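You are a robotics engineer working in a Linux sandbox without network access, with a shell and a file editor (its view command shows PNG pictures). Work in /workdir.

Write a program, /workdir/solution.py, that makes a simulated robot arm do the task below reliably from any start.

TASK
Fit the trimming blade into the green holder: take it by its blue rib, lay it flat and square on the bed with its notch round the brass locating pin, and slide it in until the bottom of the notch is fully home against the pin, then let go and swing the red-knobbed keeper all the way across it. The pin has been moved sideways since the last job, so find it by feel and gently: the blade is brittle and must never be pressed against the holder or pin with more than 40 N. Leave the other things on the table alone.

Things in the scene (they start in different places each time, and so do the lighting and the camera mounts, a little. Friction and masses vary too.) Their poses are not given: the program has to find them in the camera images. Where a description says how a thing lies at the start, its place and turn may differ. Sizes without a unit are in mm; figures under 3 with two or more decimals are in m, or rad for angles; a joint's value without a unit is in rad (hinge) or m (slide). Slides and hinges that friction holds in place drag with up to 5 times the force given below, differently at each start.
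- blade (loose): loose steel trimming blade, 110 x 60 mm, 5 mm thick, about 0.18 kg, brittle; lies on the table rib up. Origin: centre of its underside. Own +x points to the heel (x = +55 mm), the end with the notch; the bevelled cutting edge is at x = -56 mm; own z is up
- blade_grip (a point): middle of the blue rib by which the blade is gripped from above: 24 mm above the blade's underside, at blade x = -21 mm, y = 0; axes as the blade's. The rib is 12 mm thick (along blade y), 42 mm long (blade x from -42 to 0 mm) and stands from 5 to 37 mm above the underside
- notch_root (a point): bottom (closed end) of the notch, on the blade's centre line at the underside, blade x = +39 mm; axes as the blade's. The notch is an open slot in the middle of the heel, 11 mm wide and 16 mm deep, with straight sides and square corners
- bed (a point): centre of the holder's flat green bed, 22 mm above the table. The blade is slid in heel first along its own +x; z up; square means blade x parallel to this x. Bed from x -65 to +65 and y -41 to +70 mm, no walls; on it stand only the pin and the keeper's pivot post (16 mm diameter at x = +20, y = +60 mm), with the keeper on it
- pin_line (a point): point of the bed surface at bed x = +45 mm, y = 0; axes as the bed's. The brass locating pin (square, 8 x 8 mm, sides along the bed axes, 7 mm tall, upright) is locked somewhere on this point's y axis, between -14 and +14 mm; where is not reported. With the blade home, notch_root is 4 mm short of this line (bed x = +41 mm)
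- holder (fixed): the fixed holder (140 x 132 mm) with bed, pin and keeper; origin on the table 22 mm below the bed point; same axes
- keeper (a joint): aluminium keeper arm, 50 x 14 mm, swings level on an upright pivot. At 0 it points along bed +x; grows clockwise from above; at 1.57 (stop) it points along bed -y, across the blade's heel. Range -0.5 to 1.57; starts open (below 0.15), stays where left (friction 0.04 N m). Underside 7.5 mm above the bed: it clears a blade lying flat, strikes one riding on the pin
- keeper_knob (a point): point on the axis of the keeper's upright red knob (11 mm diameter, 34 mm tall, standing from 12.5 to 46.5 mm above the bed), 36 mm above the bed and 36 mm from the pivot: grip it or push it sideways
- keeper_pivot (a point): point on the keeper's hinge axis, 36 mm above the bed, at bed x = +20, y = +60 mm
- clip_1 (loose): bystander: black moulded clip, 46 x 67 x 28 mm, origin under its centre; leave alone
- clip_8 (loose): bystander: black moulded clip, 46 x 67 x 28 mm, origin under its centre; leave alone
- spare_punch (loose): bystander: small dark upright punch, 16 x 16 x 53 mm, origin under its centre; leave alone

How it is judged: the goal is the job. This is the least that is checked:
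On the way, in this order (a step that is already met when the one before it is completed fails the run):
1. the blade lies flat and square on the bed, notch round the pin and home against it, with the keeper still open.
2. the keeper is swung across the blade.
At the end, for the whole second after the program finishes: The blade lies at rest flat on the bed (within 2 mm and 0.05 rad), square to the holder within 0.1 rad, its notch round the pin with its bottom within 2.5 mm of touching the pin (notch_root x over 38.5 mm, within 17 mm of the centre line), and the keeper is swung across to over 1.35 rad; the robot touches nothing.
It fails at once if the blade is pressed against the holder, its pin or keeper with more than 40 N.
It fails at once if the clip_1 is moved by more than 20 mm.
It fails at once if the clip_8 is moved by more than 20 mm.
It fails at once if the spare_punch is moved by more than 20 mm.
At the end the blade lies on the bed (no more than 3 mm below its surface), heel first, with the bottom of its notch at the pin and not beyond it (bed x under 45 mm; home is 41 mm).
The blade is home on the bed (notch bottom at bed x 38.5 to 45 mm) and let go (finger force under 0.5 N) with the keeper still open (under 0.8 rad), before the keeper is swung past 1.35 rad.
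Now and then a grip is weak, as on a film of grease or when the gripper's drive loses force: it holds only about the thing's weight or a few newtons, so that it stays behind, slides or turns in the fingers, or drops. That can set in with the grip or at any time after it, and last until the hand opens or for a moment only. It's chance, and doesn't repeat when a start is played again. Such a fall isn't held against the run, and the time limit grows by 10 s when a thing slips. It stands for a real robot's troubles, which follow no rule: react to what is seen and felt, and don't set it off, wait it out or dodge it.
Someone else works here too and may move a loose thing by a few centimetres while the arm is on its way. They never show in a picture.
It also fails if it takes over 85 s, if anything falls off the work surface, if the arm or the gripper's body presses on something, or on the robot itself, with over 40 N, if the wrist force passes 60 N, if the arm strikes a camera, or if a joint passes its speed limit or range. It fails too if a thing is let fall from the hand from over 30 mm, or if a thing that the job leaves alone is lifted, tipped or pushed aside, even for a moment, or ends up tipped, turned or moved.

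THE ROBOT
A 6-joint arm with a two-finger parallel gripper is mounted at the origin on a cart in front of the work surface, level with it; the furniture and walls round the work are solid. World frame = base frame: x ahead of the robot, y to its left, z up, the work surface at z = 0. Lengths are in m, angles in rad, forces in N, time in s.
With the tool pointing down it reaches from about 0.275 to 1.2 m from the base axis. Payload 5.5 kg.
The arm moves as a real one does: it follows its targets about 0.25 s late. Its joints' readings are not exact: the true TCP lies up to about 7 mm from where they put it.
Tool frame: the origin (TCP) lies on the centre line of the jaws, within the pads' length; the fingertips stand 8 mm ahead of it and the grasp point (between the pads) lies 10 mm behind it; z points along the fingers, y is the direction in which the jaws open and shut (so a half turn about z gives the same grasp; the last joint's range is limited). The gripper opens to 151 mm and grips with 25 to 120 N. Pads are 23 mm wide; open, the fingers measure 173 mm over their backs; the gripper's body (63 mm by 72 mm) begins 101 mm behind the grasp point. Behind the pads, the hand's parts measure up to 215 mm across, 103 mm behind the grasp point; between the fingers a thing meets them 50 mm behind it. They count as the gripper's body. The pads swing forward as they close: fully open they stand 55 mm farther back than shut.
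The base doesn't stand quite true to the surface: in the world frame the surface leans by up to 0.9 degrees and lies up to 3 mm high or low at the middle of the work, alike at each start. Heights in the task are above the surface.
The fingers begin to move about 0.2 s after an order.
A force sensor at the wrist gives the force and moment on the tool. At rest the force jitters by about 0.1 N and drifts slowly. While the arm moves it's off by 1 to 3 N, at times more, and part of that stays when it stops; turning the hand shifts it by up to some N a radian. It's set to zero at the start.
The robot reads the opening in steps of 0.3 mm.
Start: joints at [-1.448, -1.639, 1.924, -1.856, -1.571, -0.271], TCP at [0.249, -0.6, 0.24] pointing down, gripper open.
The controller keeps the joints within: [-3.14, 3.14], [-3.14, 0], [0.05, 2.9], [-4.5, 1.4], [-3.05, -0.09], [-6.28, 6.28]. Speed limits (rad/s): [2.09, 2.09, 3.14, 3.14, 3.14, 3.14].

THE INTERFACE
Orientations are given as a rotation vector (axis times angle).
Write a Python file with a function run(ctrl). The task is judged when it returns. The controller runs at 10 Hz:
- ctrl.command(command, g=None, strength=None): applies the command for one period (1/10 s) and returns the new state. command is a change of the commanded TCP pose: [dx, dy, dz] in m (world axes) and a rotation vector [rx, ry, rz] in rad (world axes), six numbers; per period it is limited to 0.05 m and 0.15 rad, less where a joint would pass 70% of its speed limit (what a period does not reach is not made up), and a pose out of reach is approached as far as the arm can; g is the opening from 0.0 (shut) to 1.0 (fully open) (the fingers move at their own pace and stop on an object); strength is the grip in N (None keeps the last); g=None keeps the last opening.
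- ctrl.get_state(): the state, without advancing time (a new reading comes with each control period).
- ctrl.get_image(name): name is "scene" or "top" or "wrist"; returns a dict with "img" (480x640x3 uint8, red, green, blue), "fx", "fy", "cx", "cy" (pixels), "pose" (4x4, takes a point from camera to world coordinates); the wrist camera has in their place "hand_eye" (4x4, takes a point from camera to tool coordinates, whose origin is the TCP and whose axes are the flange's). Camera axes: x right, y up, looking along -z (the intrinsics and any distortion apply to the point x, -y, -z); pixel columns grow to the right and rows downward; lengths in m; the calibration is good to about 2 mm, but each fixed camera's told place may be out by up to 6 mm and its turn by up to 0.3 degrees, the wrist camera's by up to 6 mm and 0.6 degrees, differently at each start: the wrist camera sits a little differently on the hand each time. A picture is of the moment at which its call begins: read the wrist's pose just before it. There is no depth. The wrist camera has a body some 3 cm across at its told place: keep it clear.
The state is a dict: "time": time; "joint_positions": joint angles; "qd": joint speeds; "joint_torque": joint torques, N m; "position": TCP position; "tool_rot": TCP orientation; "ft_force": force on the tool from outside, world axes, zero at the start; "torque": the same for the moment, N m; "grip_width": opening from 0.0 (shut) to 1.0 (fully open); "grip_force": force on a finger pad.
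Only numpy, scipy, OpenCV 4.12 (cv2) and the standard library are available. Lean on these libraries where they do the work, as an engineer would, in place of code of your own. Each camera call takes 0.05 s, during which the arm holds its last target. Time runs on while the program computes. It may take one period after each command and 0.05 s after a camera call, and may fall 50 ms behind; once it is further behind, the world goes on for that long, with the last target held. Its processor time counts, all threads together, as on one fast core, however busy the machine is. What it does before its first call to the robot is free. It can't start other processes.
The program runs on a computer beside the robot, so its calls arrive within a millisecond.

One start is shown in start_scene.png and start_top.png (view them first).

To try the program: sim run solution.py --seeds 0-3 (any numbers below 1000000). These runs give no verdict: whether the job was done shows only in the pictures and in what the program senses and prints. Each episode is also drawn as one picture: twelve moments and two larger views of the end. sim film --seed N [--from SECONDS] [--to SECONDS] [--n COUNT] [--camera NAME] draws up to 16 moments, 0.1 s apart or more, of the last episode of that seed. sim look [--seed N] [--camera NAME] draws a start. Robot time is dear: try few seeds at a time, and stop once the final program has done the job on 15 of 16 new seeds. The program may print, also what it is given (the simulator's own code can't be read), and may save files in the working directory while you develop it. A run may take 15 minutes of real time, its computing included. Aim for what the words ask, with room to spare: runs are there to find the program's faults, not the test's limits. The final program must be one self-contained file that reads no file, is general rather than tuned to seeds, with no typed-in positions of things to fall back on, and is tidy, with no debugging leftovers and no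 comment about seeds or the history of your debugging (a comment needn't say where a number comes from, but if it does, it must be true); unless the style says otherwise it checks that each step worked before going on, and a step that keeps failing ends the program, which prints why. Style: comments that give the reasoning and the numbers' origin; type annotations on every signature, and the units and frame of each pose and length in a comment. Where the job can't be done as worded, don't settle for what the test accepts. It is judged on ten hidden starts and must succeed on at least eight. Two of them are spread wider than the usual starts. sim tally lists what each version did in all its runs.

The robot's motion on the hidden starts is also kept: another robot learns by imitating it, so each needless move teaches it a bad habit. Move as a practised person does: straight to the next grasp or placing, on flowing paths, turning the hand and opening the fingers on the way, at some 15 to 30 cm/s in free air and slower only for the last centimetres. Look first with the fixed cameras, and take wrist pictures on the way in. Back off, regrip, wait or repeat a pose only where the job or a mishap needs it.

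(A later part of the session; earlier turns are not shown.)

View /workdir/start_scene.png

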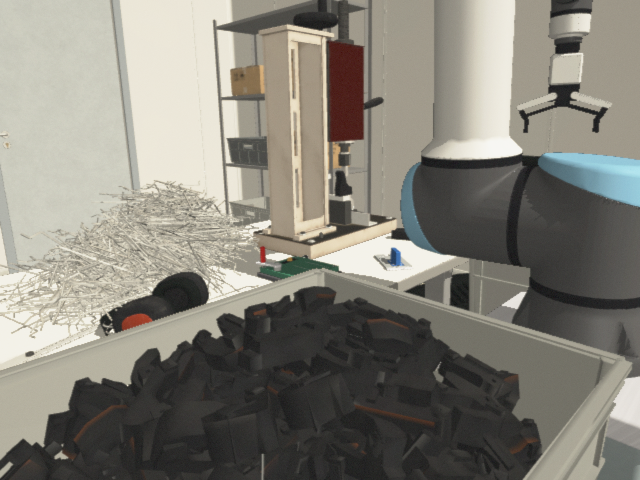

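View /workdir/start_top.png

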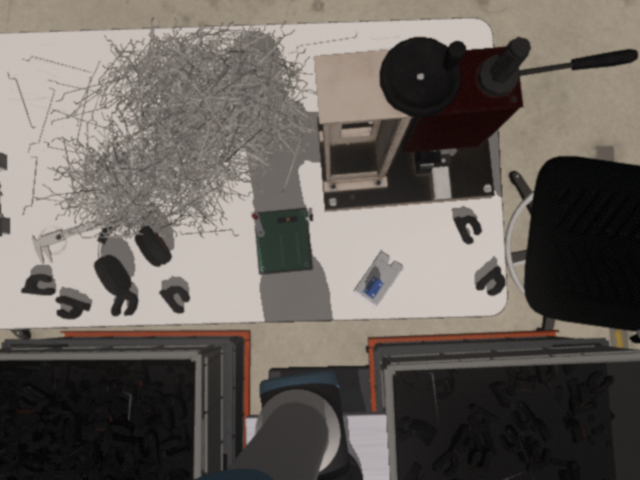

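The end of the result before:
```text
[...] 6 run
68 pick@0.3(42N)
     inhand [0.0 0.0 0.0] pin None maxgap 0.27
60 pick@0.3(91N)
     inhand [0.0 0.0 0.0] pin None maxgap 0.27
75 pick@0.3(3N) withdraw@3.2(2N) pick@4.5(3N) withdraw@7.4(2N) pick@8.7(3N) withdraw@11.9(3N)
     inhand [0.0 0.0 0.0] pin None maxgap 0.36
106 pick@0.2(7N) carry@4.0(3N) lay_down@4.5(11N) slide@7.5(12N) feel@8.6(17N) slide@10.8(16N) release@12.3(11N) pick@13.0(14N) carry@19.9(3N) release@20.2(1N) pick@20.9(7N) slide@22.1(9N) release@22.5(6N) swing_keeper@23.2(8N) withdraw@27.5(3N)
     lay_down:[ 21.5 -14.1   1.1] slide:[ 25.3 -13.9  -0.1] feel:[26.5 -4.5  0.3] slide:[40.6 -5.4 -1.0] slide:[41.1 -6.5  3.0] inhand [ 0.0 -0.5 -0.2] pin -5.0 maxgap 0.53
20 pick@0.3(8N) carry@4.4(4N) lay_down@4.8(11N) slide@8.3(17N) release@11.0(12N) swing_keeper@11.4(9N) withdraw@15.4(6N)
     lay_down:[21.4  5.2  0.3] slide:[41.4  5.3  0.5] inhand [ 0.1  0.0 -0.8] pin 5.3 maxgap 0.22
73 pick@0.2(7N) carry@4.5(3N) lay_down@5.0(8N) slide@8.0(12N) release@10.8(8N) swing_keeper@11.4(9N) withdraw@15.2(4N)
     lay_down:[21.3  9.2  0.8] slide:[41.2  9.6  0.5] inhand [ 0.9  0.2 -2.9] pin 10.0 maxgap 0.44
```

```bash
cd /workdir; wc -l solution.py; for s in 68 60 75; do python3 dev/show.py $s 2 5 | cut -c1-400 | grep -E "IMG|^[345]\."; cp m.png m$s.png; done; python3 dev/show.py 106 12 23 | cut -c1-420 | grep -E "IMG|carry"; python3 -c "
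import cv2,numpy as np
cv2.imwrite('m2.png',np.vstack([cv2.imread(f'm{s}.png') for s in (68,60,75)]))"
```

View /workdir/m2.png

View /workdir/m.png

```text
1053 solution.py
  IMG2  | pads [ 1.6 -0.0 -3.1] q0.77 | blade [ 140.2 -208.1   -0.0] [-7.9  0.0  0.0] q0.84
  IMG3  | pads [ 1.7 -0.0 -3.1] q0.81 | blade [ 140.3 -207.6   -0.0] [-8.0  0.0  0.0] q0.78
  IMG4  | pads [-3.2 -1.1  2.6] q0.04 | blade [ 144.6 -206.3   -0.0] [-11.0  -0.0   0.0] q0.08 | blade [ 204.9 -261.1   -0.0] [80.3  0.0  0.0] q0.20 | blade [ 218.4 -271.6   -0.0] [-110.3   -0.0    0.0] q0.12 | blade [ 252.6 -255.5   -0.1] [-1.4 -0.0  0.0] q0.11
3.24 pick               [ 605.0 -206.4   50.0] -8 lead [  0.4   0.7 -17.3] F [0.1 0.2 0.5] w34.1 0N n [ 100.3 -307.8    4.3] p-0.0 None -0.36
3.34 pick               [ 605.3 -206.0   43.2] -8 lead [ 0.1  0.4 -9.4] F [ 0.8 -0.1 -0.8] w34.1 0N n [ 100.6 -307.5   -2.5] p-0.0 None -0.36
3.44 pick               [ 605.2 -205.7   38.8] -8 lead [0.2 0.1 6.5] F [ 0.6 -0.6 -1.6] w34.1 0N n [ 100.5 -307.2   -7.0] p-0.0 None -0.36
  IMG5  | pads [ 0.3 -0.2 -8.1] q0.73 | blade [ 141.5 -206.7   -0.2] [-7.5  0.0  0.0] q0.47 | blade [ 105.2 -224.0   -0.0] [-93.0  -0.0  -0.0] q0.18 | blade [  79.6 -220.1   -0.0] [-159.2    0.0    0.0] q0.20 | blade [ 116.3 -195.4   -0.0] [35.4  0.0  0.0] q0.19 | blade [  98.5 -178.7   -0.1] [106.4  -0.0  -0.0] q0.12
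3.71 pick               [ 605.5 -205.7   43.2] -8 lead [1.1 0.8 3.0] F [-0.3  0.1 -0.3] w34.1 0N n [ 100.8 -307.1   -2.5] p-0.0 None -0.36
3.81 pick               [ 605.9 -205.5   44.3] -8 lead [ 0.6  0.6 -7.5] F [ 0.5 -0.0  0.6] w34.1 0N n [ 101.3 -306.8   -1.4] p-0.0 None -0.36
3.91 pick               [ 606.4 -205.3   42.2] -8 lead [  0.2   0.4 -16.0] F [0.2 0.4 0.7] w34.1 0N n [ 101.8 -306.5   -3.5] p-0.0 None -0.36
  IMG6  | pads [ 1.0 -0.1 -5.7] q0.76 | blade [ 141.8 -206.3   -0.3] [-7.1  0.0  0.0] q0.37 | blade [  80.1 -217.9   -0.2] [-156.4    0.0    0.0] q0.18 | blade [ 104.1 -225.9   -0.2] [-87.7  -0.0  -0.0] q0.27 | blade [ 115.3 -196.3   -0.1] [34.1  0.0 -0.0] q0.22 | blade [ 115.8 -227.0   -0.1] [-58.3   0.0  -0.0] q0.26
4.17 pick               [ 606.5 -204.9   29.7] -8 lead [ 0.1  0.0 -3.5] F [ 0.8 -0.1 -0.6] w34.1 0N n [ 101.9 -306.1  -16.1] p-0.0 None -0.36
4.28 pick               [ 606.5 -204.8   28.2] -8 lead [ 0.1 -0.1  8.4] F [ 0.2 -0.3 -0.7] w34.1 0N n [ 101.9 -306.0  -17.6] p-0.0 None -0.36
4.38 pick               [ 606.4 -204.8   30.2] -8 lead [ 0.1 -0.1  6.3] F [ 0.3  0.2 -0.6] w34.1 0N n [ 101.9 -305.9  -15.6] p-0.0 None -0.36
4.47 pick               [ 606.7 -204.9   32.8] -8 lead [-0.1  0.0 -6.6] F [ 0.4 -0.1  0.9] w34.1 0N n [ 102.2 -306.1  -13.0] p-0.0 None -0.36
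4.58 pick               [ 606.8 -205.0   31.5] -8 lead [-0.2  0.1 -8.0] F [ 1.1 -0.4  0.4] w19.6 0N n [ 102.3 -306.2  -14.2] p-0.0 None -0.36
4.67 pick               [ 607.7 -205.7   29.6] -8 lead [-1.1  0.8 -6.1] F [-7.2  3.6 40.8] w9.5 42N n [ 103.1 -307.0  -16.0] p-0.0 None -0.36
  IMG7  | blade [ 144.6 -209.8    5.9] [-4.0 -0.1 -0.1] q0.24
  IMG1  | pads [ 5.5  3.7 -1.7] q0.70 | blade [ 130.0 -124.1   -0.0] [-56.4  -0.0  -0.0] q0.30 | blade [114.2 -79.4  -0.0] [100.0   0.0   0.0] q0.27 | blade [ 118.7 -102.6   -0.0] [-76.8   0.0  -0.0] q0.23 | blade [145.7 -97.1  -0.0] [19.3  0.0  0.0] q0.46 | blade [  96.0 -120.2   -0.0] [-148.0   -0.0   -0.0] q0.27
  IMG2  | pads [ 5.4  3.7 -2.2] q0.73 | blade [ 131.0 -126.8   -0.0] [-59.6   0.0  -0.0] q0.18 | blade [134.4 -97.2   0.0] [7.9 0.0 0.0] q0.26 | blade [ 96.9 -84.8  -0.0] [128.1   0.0  -0.0] q0.25 | blade [ 124.3 -122.4    0.0] [-60.6   0.0  -0.0] q0.15 | blade [  80.2 -118.6    0.0] [-143.6   -0.0   -0.0] q0.08
3.01 pick               [ 587.8 -136.6  109.4] -60 lead [ 14.8  21.2 -14.4] F [ 0.6 -0.2  0.1] w34.1 0N n [  76.1 -204.0   63.1] p-0.0 None -0.26
3.11 pick               [ 594.0 -127.9  103.9] -60 lead [ 9.5 13.7 -9.5] F [0.6 0.3 0.2] w34.1 0N n [  84.7 -197.5   57.6] p-0.0 None -0.26
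  IMG3  | pads [ 5.0  3.7 -0.1] q0.74 | blade [ 130.1 -125.8    0.1] [-58.6   0.0  -0.0] q0.44 | blade [141.4 -91.3  -0.0] [30.1  0.0  0.0] q0.64 | blade [ 129.4 -126.5   -0.0] [-60.2   0.0  -0.0] q0.40 | blade [111.6 -88.8   0.0] [113.7  -0.0  -0.0] q0.29 | blade [  99.1 -116.6   -0.0] [-147.9    0.0   -0.0] q0.36
3.37 pick               [ 601.8 -116.5   96.1] -60 lead [ 1.7  2.4 -1.6] F [0.8 0.7 0.2] w34.1 0N n [  95.6 -188.9   49.6] p-0.0 None -0.26
3.47 pick               [ 602.7 -115.2   95.2] -60 lead [ 0.8  1.1 -0.8] F [ 0.6 -0.3 -0.3] w34.1 0N n [  96.8 -187.9   48.8] p-0.0 None -0.26
3.57 pick               [ 603.1 -114.7   94.8] -60 lead [ 0.4  0.5 -0.4] F [ 0.3 -0.0  0.1] w34.1 0N n [  97.4 -187.5   48.4] p-0.0 None -0.26
  IMG4  | pads [ 5.6  3.6 -4.7] q0.69 | blade [ 128.5 -126.8   -0.1] [-58.4  -0.0  -0.0] q0.48 | blade [140.6 -92.4   0.0] [29.1  0.0  0.0] q0.67 | blade [ 127.9 -127.6   -0.1] [-63.4  -0.0   0.0] q0.30 | blade [  90.4 -121.5   -0.0] [-149.1   -0.0   -0.0] q0.32 | blade [110.4 -88.7  -0.1] [113.8   0.0  -0.0] q0.27
3.83 pick               [ 603.4 -114.2   94.2] -60 lead [ -2.8   0.0 -10.2] F [0.6 0.2 0.7] w34.1 0N n [  97.8 -187.2   47.8] p-0.0 None -0.26
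3.92 pick               [ 602.9 -114.3   90.6] -59 lead [ -2.3   0.2 -26.7] F [-0.1  0.3  1.2] w34.1 0N n [  97.6 -187.1   44.2] p-0.0 None -0.26
4.03 pick               [ 602.2 -114.4   80.9] -59 lead [ -1.5   0.2 -37.0] F [ 0.3 -0.8  0.5] w34.1 0N n [  97.3 -186.9   34.5] p-0.0 None -0.26
  IMG5  | pads [ 5.6  3.6 -2.5] q0.69 | blade [ 128.9 -127.3   -0.1] [-58.1  -0.0  -0.0] q0.45 | blade [  90.4 -122.3   -0.1] [-149.7    0.0   -0.0] q0.28 | blade [ 121.2 -107.0   -0.0] [14.3 -0.0  0.0] q0.23 | blade [ 130.2 -127.3   -0.1] [-55.7  -0.0   0.0] q0.40 | blade [109.3 -89.9  -0.1] [116.3   0.0  -0.0] q0.22
4.29 pick               [ 600.9 -114.2   51.0] -58 lead [  0.1  -0.6 -20.5] F [ 0.1  0.5 -0.5] w34.1 0N n [  96.4 -186.4    4.6] p-0.0 None -0.26
4.39 pick               [ 602.6 -115.0   44.7] -58 lead [ -1.6   0.2 -20.4] F [-13.2  12.4  88.8] w34.1 45N n [  97.9 -187.7   -1.6] p-0.0 None -0.26
  IMG2  | pads [-3.5 -2.4 -1.5] q0.76 | blade [ 117.4 -227.1    0.0] [-123.9    0.0   -0.0] q0.12
  IMG3  | pads [-3.4 -2.3  5.2] q0.59 | blade [ 119.5 -230.0    0.0] [-118.9   -0.0   -0.0] q0.22
  IMG4  | pads [-3.3 -2.4 -1.6] q0.78 | blade [ 119.1 -225.5   -0.0] [-121.6   -0.0   -0.0] q0.17
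  IMG5  | blade [ 119.0 -230.5   22.0] [-123.0   -0.0   -0.0] q0.24 | blade [ 118.8 -227.2   -0.0] [-123.0   -0.0    0.0] q0.18 | blade [ 117.7 -230.6   21.9] [-121.7   -1.6   -1.9] q0.23 | blade [ 115.9 -231.4   25.6] [-118.8   -3.0    2.2] q0.22 | blade [ 118.8 -230.4   17.0] [-121.5   -0.7   -2.3] q0.25
3.19 ade_again/withdraw [ 605.1 -218.0   94.2] -124 lead [0.4 0.3 9.9] F [-0.5  0.2 -0.4] w34.1 0N n [  10.6 -235.4   48.6] p-0.0 None -0.41
3.29 ade_again/withdraw [ 605.2 -217.7   97.6] -124 lead [ 0.3  0.1 26.6] F [-1.0 -0.0 -1.3] w34.1 0N n [  10.8 -235.1   51.9] p-0.0 None -0.41
3.39 ade_again/withdraw [ 605.3 -217.6  107.0] -124 lead [ 0.2  0.0 37.1] F [-0.7 -0.4 -1.2] w34.1 0N n [  11.1 -235.1   61.4] p-0.0 None -0.41
3.49 ade_again/withdraw [ 605.6 -217.8  121.4] -124 lead [-0.1  0.2 42.7] F [-0.8  0.4 -1.0] w34.1 0N n [  11.4 -235.2   75.8] p-0.0 None -0.41
3.59 ade_again/withdraw [ 605.9 -217.9  138.7] -124 lead [-0.4  0.3 45.5] F [ 0.6  0.4 -1.1] w34.1 0N n [  11.8 -235.3   93.0] p-0.0 None -0.41
3.69 ade_again/withdraw [ 606.1 -218.1  157.3] -124 lead [-0.6  0.4 44.0] F [ 0.1 -0.3  0.7] w34.1 0N n [  12.1 -235.3  111.7] p-0.0 None -0.41
3.79 ade_again/withdraw [ 606.2 -218.1  175.6] -124 lead [-0.7  0.5 35.8] F [-0.4  0.0  0.1] w34.1 0N n [  12.3 -235.3  130.0] p-0.0 None -0.41
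3.89 ade_again/withdraw [ 606.2 -218.1  191.2] -124 lead [-0.7  0.5 22.5] F [-0.4 -1.6  1.0] w34.1 0N n [  12.4 -235.2  145.5] p-0.0 None -0.41
3.99 ade_again/withdraw [ 606.1 -218.0  201.9] -124 lead [-0.6  0.4 11.8] F [0.4 0.2 0.3] w34.1 0N n [  12.3 -235.0  156.2] p-0.0 None -0.41
4.09 ade_again/withdraw [ 605.9 -217.9  207.9] -124 lead [-0.4  0.3  5.8] F [-0.2 -0.4  1.2] w34.1 0N n [  12.2 -234.8  162.2] p-0.0 None -0.41
4.19 ade_again/withdraw [ 605.8 -217.8  210.9] -124 lead [-0.2  0.2  2.7] F [-0.2 -0.0  0.7] w34.1 0N n [  12.0 -234.6  165.3] p-0.0 None -0.41
  IMG6  | blade [ 119.6 -229.3   22.0] [-121.6   -0.0   -0.0] q0.26 | blade [ 118.4 -227.9   -0.0] [-116.6   -0.0    0.0] q0.22 | blade [ 121.6 -227.5  -12.0] [-118.9    0.5   -1.7] q0.25 | blade [ 120.0 -230.1   15.4] [-119.9   -2.7    0.4] q0.22 | blade [ 121.9 -227.6  -10.0] [-119.6    1.0   -0.5] q0.25
  IMG7  | blade [  48.2 -185.7   -0.0] [-147.1    0.0   -0.0] q0.43 | blade [  49.4 -184.9   -0.0] [32.6  0.0  0.0] q0.45 | blade [  77.2 -193.5   -0.0] [-12.6   0.0  -0.0] q0.32 | blade [  35.5 -163.9   -0.0] [123.3  -0.0   0.0] q0.22
4.55 pick               [ 605.5 -217.6  213.5] -123 lead [-1.8  0.5  0.2] F [ 0.5 -0.3 -0.5] w34.1 0N n [  11.9 -234.5  167.8] p-0.0 None -0.41
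4.65 pick               [ 604.8 -217.5  213.6] -122 lead [-4.9  1.4  0.1] F [ 0.1 -0.1 -1.4] w34.1 0N n [  12.1 -235.0  167.9] p-0.0 None -0.41
4.75 pick               [ 603.0 -216.9  213.6] -119 lead [-7.7  2.2  0.0] F [ 0.3 -0.1 -1.1] w34.1 0N n [  12.7 -236.1  168.0] p-0.0 None -0.41
4.85 pick               [ 600.1 -216.1  213.7] -114 lead [-9.4  2.6 -0.0] F [ 0.9 -0.5 -0.9] w34.1 0N n [  14.0 -237.6  168.0] p-0.0 None -0.41
4.95 pick               [ 596.3 -215.1  213.7] -107 lead [-10.3   2.9  -0.0] F [-0.8 -0.2 -0.2] w34.1 0N n [  15.9 -239.0  168.0] p-0.0 None -0.41
  IMG16  | blade [117.7 -27.2  21.6] [-1.8 -0.0 -0.0] q0.47 | blade [118.4 -25.9  -0.0] [-1.7 -0.0  0.0] q0.33 | blade [117.6 -27.2  21.5] [-1.7 -0.0 -0.0] q0.45 | blade [ 67.4 -16.3  21.6] [161.4   0.0   0.0] q0.22 | blade [88.9 -7.8 21.7] [88.2  0.0  0.0] q0.26 | blade [ 86.9 -51.3  21.6] [-92.8   0.0  -0.0] q0.25 | blade [100.8 -24.7   0.2] [0.2 0.0 0.0] q0.45 | blade [ 58.6 -15.4   0.1] [167.1  -0.0  -0.0] q0.23 
  IMG17  | pads [ 2.6  0.6 -6.1] q0.78 | blade [120.9 -27.7  29.2] [-0.7 12.6 -0.3] q0.58 | blade [120.9 -27.6  29.1] [-0.8 12.7 -0.1] q0.58 | blade [ 76.7 -15.7  30.2] [159.7 -20.2   3.3] q0.28 | blade [ 93.2 -52.6  38.8] [-103.0   -0.7  -12.5] q0.28 | blade [104.8 -14.5  49.4] [88.5 -0.0 11.1] q0.39
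  IMG18  | pads [  6.7   1.6 -16.3] q0.34 | blade [119.4 -27.0  25.1] [-0.7 12.5 -0.4] q0.66 | blade [119.5 -27.1  25.2] [-0.7 12.3 -0.6] q0.67 | blade [100.8  -8.2  38.2] [94.8  9.6 15.0] q0.36 | blade [ 87.0 -52.4  22.2] [-98.2   1.9 -15.5] q0.36 | blade [ 64.8 -15.4  26.0] [156.1 -13.8   6.5] q0.28
  IMG19  | pads [ 1.5  0.3 -3.1] q0.40 | blade [116.4 -26.4  17.9] [-0.4 11.6 -0.1] q0.62 | blade [118.6 -27.1  23.4] [-1.0  8.1 -0.3] q0.64 | blade [ 71.8 -15.3  28.5] [154.0 -15.0   8.4] q0.27 | blade [103.7 -54.1  34.2] [-93.7   6.4 -18.9] q0.42 | blade [ 99.2 -33.6  34.7] [-127.6   -4.9   -9.0] q0.20
  IMG20  | pads [  8.1   2.1 -19.6] q0.43 | blade [115.8 -26.3  16.8] [-0.3 11.0 -0.0] q0.60 | blade [116.0 -25.9  24.3] [-5.6  9.0 -6.0] q0.29 | blade [ 79.8 -19.9  29.4] [-176.1  -10.2    3.6] q0.19 | blade [100.4 -52.3  30.6] [-107.0   -0.3   -8.6] q0.22 | blade [103.9   7.9  29.9] [94.5  2.4  4.5] q0.20
  IMG21  | pads [ 12.1   3.3 -30.6] q0.42 | blade [117.2 -26.6  19.4] [-0.7 11.7 -0.2] q0.61 | blade [116.2 -27.0  18.3] [-3.0 11.9  0.5] q0.55 | blade [ 58.6 -25.8  22.4] [-179.8   -8.1    1.7] q0.35 | blade [ 92.6 -51.8  24.2] [-90.0  -1.5 -11.1] q0.22 | blade [95.2 -8.3 27.4] [91.0  2.7  7.9] q0.29
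  IMG22  | pads [  6.5   1.6 -16.0] q0.45 | blade [116.9 -26.5  18.4] [-0.3 11.6 -0.1] q0.55 | blade [119.3 -27.3  24.5] [-1.0  7.6 -0.4] q0.56 | blade [ 67.2 -14.3  24.1] [157.0  -8.9  -0.5] q0.23 | blade [ 81.1 -53.2  16.2] [-93.2   1.9 -11.0] q0.35 | blade [ 94.3 -21.3  20.2] [-144.3  -10.3   -8.5] q0.13
  IMG23  | pads [  4.4   1.0 -10.4] q0.38 | blade [117.3 -26.6  19.7] [-0.6 11.8 -0.0] q0.60 | blade [117.4 -26.6  19.8] [-0.6 11.8 -0.0] q0.60 | blade [ 70.2 -17.3  24.5] [156.4  -8.0   4.9] q0.22 | blade [ 92.9 -53.0  29.0] [-92.8   5.1   1.8] q0.33 | blade [93.9 -8.0 27.1] [89.2  3.1  2.8] q0.36
  IMG24  | pads [  6.0   1.5 -15.0] q0.41 | blade [118.2 -26.8  21.9] [-0.5 12.5 -0.5] q0.60 | blade [118.2 -26.8  21.8] [-0.5 12.5 -0.5] q0.60 | blade [ 70.3 -15.3  32.9] [155.2 -11.0   7.0] q0.28 | blade [102.3  -8.5  36.6] [95.6  9.3 17.2] q0.39 | blade [ 92.6 -53.2  28.3] [-96.3   4.3  -7.1] q0.34
  IMG25  | pads [-0.2 -0.1  0.2] q0.50 | blade [116.3 -26.2  17.4] [-0.3 11.7 -0.1] q0.56 | blade [119.6 -26.7  19.4] [-1.6  1.5  0.2] q0.66 | blade [ 72.6 -15.6  26.2] [155.9  -9.3   6.1] q0.28 | blade [ 92.9 -51.8  25.1] [-103.9   -0.6  -14.1] q0.19 | blade [115.9 -37.0  26.3] [-65.6   0.9  -7.7] q0.25
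  IMG26  | pads [ 12.1   3.3 -30.4] q0.43 | blade [119.4 -26.8  19.4] [-1.6  1.5  0.2] q0.70 | blade [119.0 -27.4  19.2] [-2.9  1.5  0.1] q0.59 | blade [ 69.5 -20.4  20.7] [-177.8   -1.5   -0.3] q0.11 | blade [85.8  5.5 20.4] [93.1 -0.3  1.5] q0.12 | blade [ 86.3 -51.0  20.1] [-92.2   0.1  -1.5] q0.20
  IMG27  | pads [  6.2   1.5 -15.4] q0.38 | blade [120.0 -26.7  19.6] [-1.7  0.0  0.0] q0.73
  IMG28  | pads [  8.8   2.3 -22.1] q0.46 | blade [120.5 -26.8  19.6] [-1.7  0.0 -0.0] q0.67 | blade [113.8 -26.6  19.6] [-1.6  0.0 -0.0] q0.44 | blade [ 75.3 -25.5  19.6] [178.5  -0.0   0.0] q0.39 | blade [ 82.5 -49.3  19.6] [-96.7  -0.0   0.0] q0.24 | blade [91.5 -3.9 19.6] [80.7 -0.0  0.0] q0.24
  IMG29  | pads [  7.5   1.9 -18.7] q0.76 | blade [120.7 -27.1  19.6] [-1.7  0.0  0.0] q0.72
  IMG30  | blade [120.9 -27.3  19.8] [-1.7 -0.0 -0.0] q0.71
19.92 carry              [585.6 -27.0  45.4] -2 lead [ 0.1 -0.0  9.8] F [-1.0 -0.2 -0.8] w10.1 39N n [39.6 -4.9 -2.8] p-0.0 -5.0 -0.45
20.02 carry              [585.3 -26.9  48.5] -2 lead [ 0.4 -0.2 26.7] F [-0.9  0.4 -2.4] w11.5 9N n [39.3 -4.8  0.2] p-0.0 -5.0 -0.45
  IMG31  | blade [119.9 -27.0  19.2] [-1.6  0.8  0.0] q0.71 | blade [119.6 -27.4  24.5] [-0.6 12.0  0.3] q0.67 | blade [112.0 -32.2  55.8] [ 2.8 28.3  2.1] q0.37
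  IMG32  | blade [120.9 -27.2  22.5] [-1.8 -0.0 -0.0] q0.68 | blade [118.1 -24.7  -0.0] [-0.8 -0.0  0.0] q0.45 | blade [120.9 -27.2  22.5] [-1.9 -0.0 -0.0] q0.67 | blade [ 68.4 -16.2  22.9] [161.8  -0.0   0.0] q0.23 | blade [92.4 -4.1 22.9] [79.5  0.0 -0.0] q0.22 | blade [ 85.8 -49.6  22.9] [-96.7   0.0   0.0] q0.27 | blade [101.9 -24.3  -0.0] [-0.7 -0.0  0.0] q0.48 | blade [ 61.2 -15.5   0.0] [166.3  -0.0  -0.0] q0.
  IMG33  | pads [-1.0 -0.2  2.4] q0.77 | blade [120.7 -27.2  22.2] [-1.8 -0.0 -0.0] q0.68 | blade [115.4 -27.0  22.5] [-1.9  0.0 -0.0] q0.45 | blade [ 79.1 -17.5  22.5] [164.9   0.0   0.0] q0.26 | blade [ 84.7 -50.1  22.5] [-95.7  -0.0   0.0] q0.23 | blade [91.7 -7.5 22.5] [80.1  0.0  0.0] q0.22
  IMG34  | blade [121.1 -27.8  22.7] [-1.8 -0.1 -0.0] q0.72
  IMG35  | blade [120.8 -27.4  19.8] [-1.9  0.0  0.0] q0.80 | blade [119.0 -25.3  -0.0] [-0.4 -0.0  0.0] q0.39 | blade [110.6 -27.0  19.6] [-1.8  0.0  0.0] q0.44 | blade [ 68.7 -14.8  19.7] [164.9   0.0  -0.0] q0.24 | blade [88.8 -7.8 19.7] [82.4 -0.0 -0.0] q0.13 | blade [ 89.5 -54.2  19.7] [-85.7  -0.0  -0.0] q0.15 | blade [100.2 -23.2  -0.1] [-2.6 -0.0 -0.0] q0.43 | blade [ 70.9 -16.6   0.0] [167.2  -0.0   0.0] q0.
```

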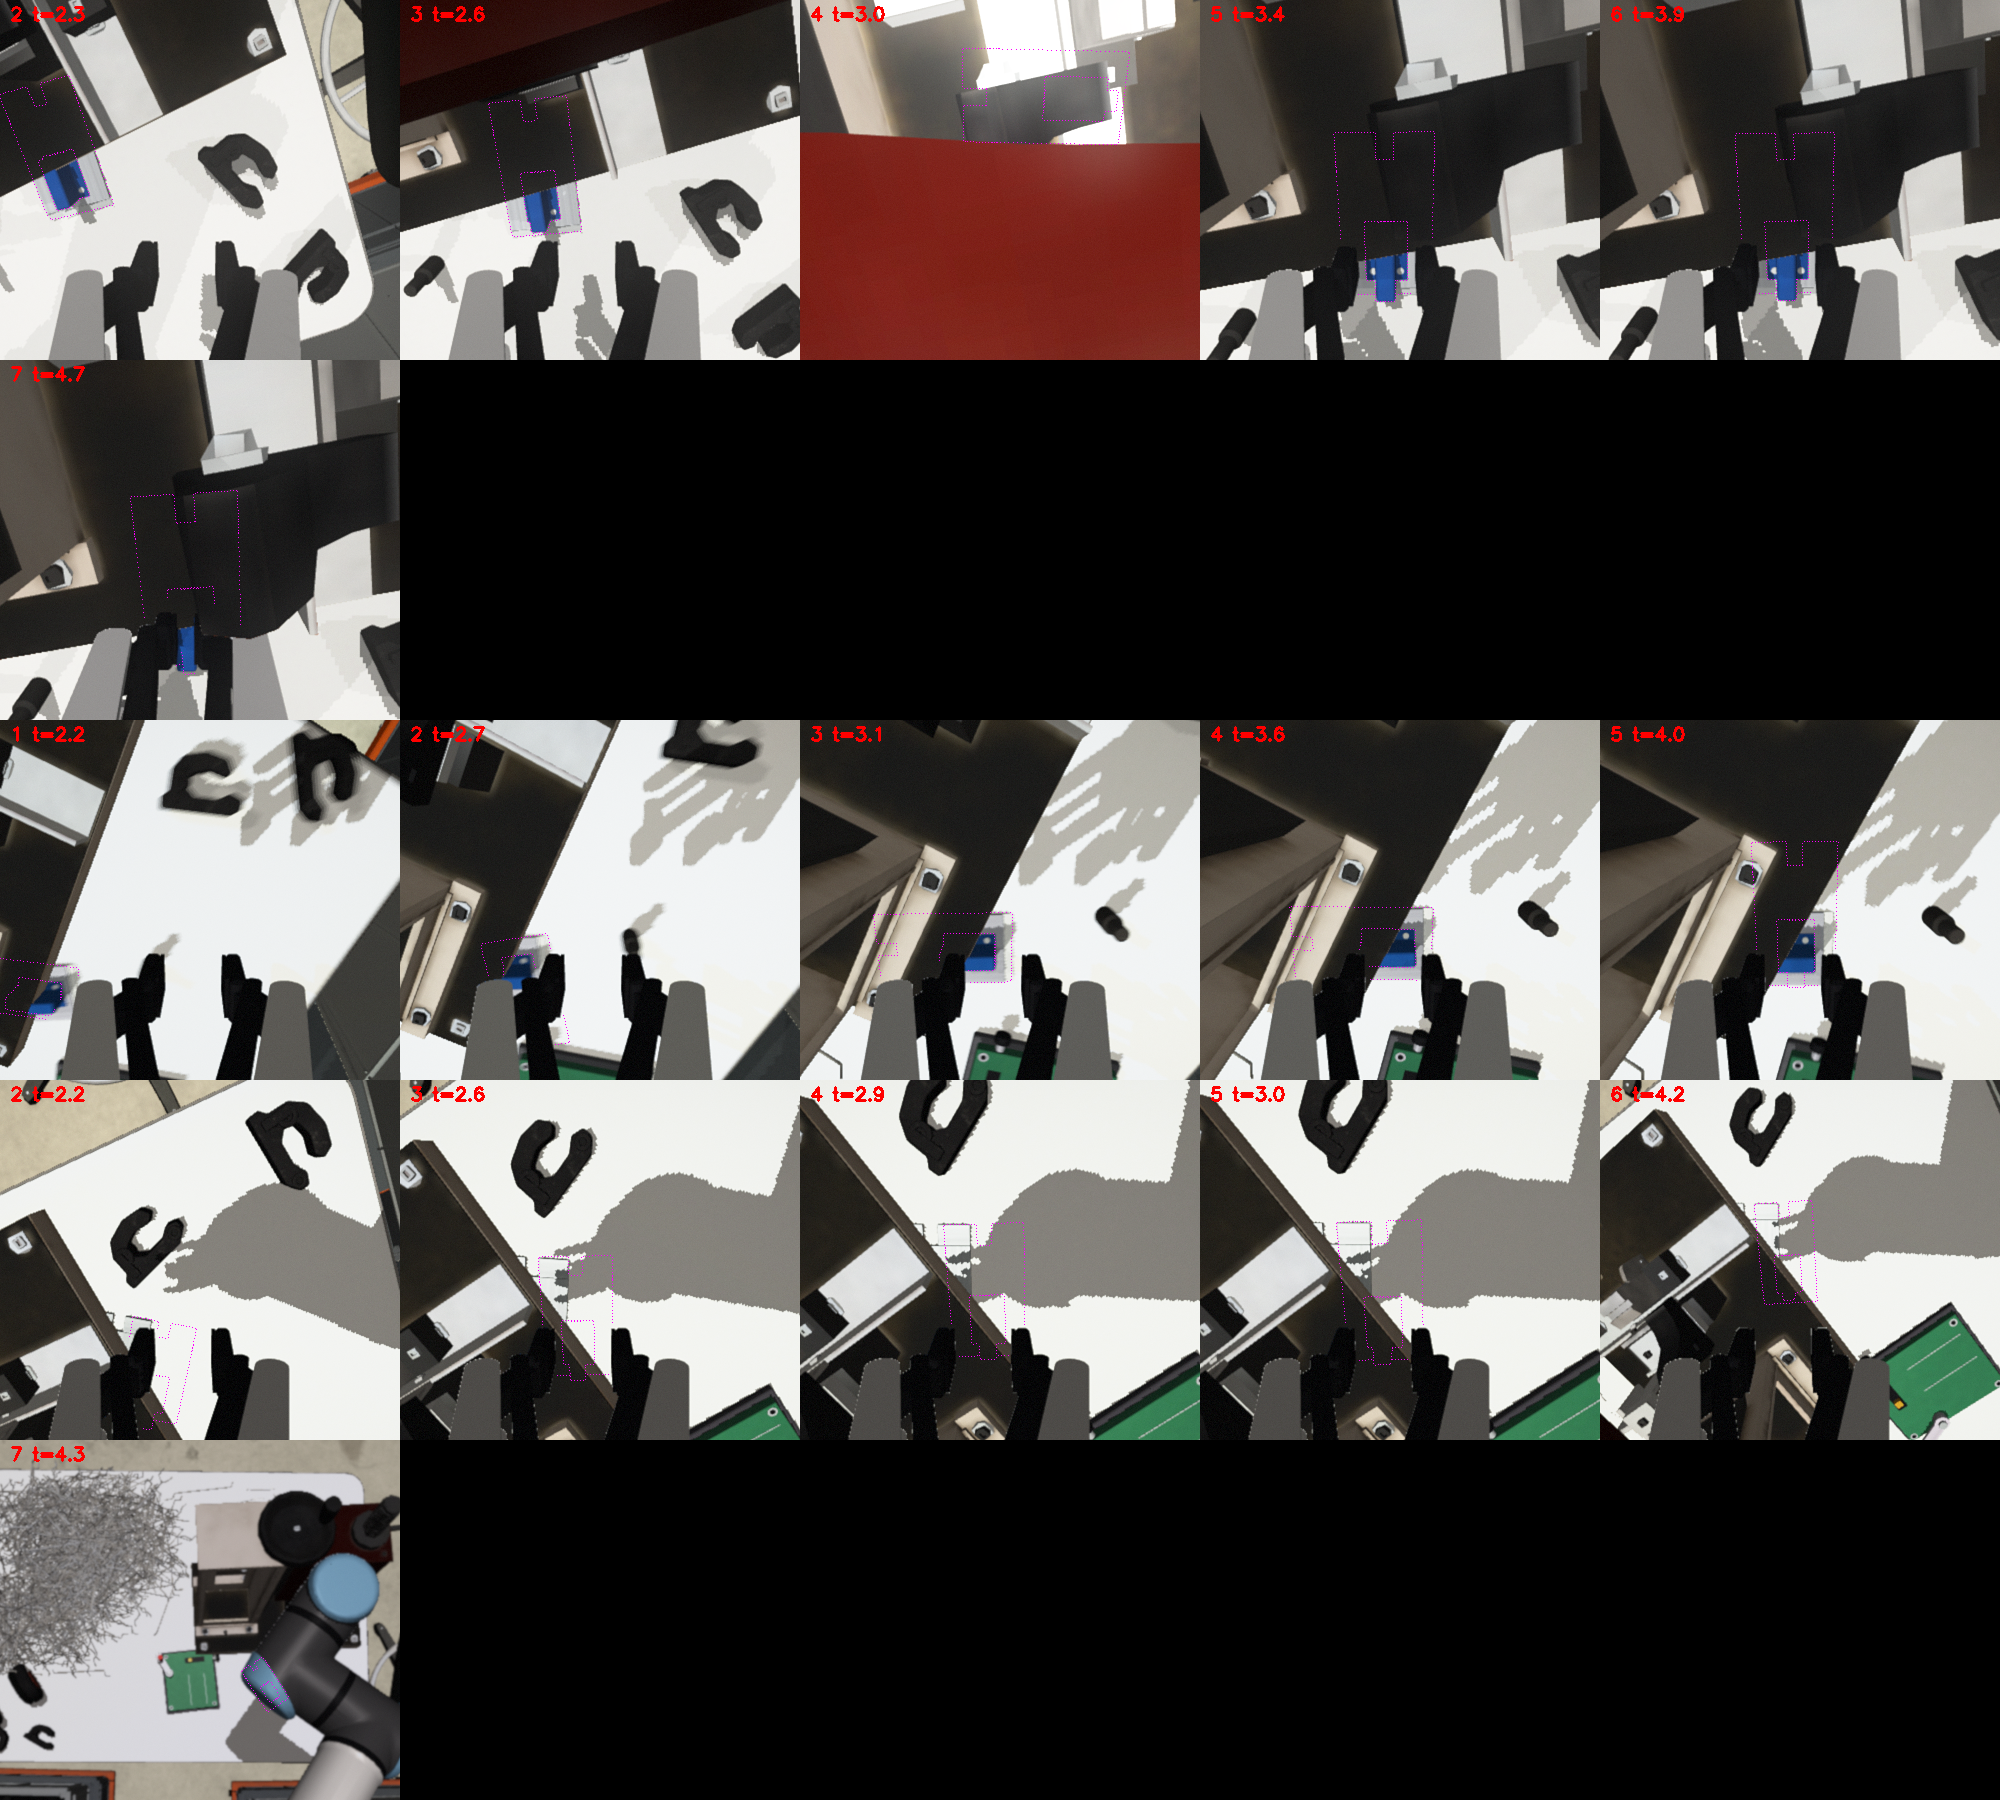

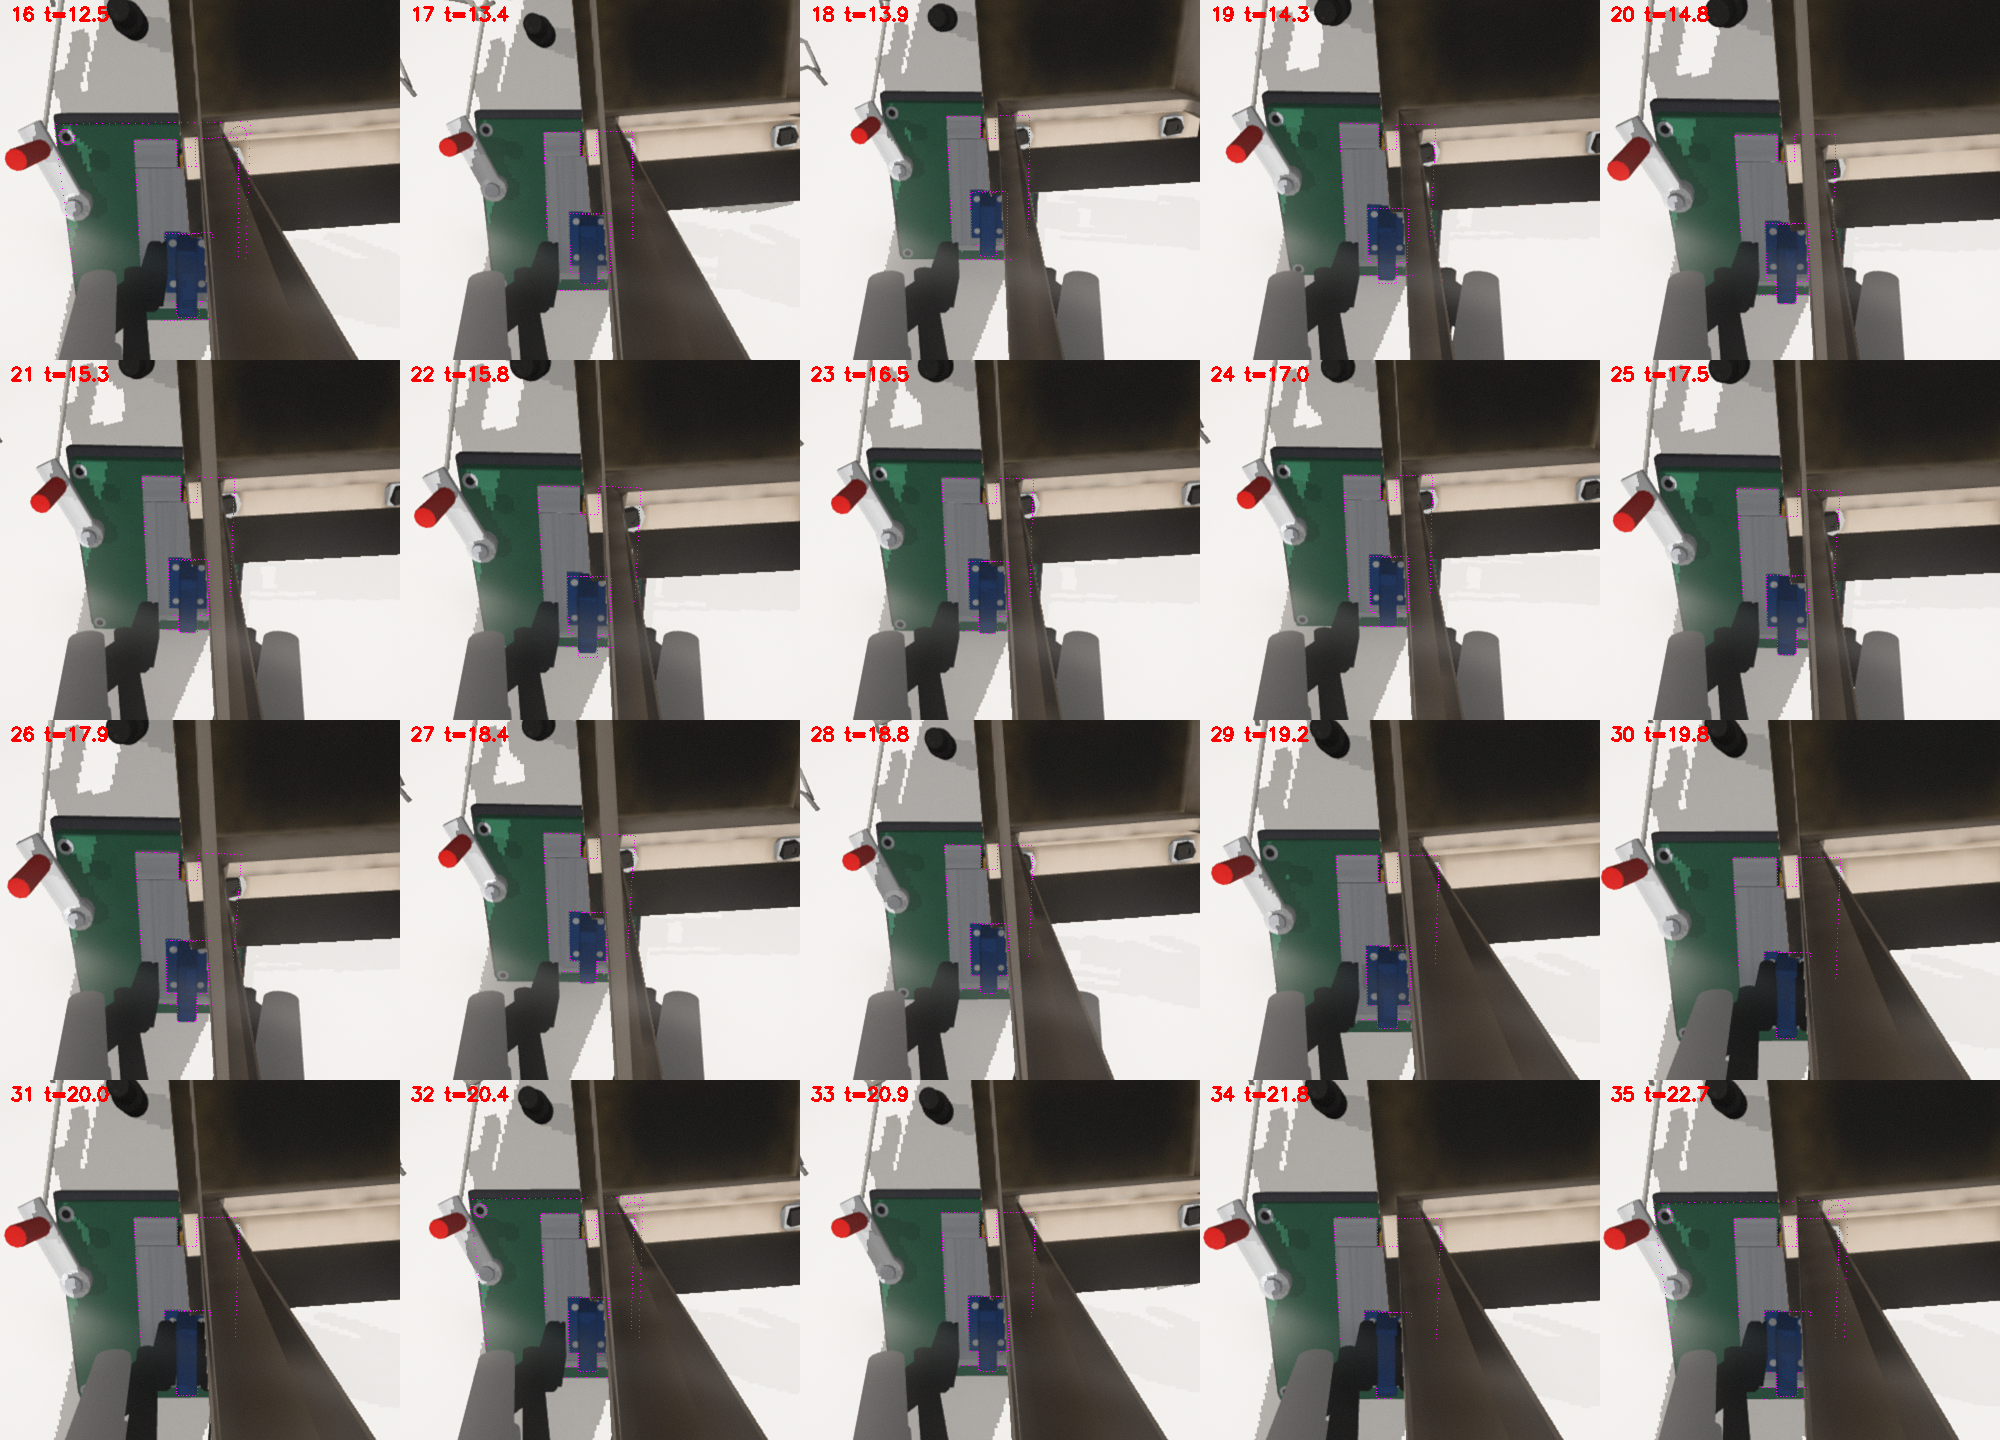

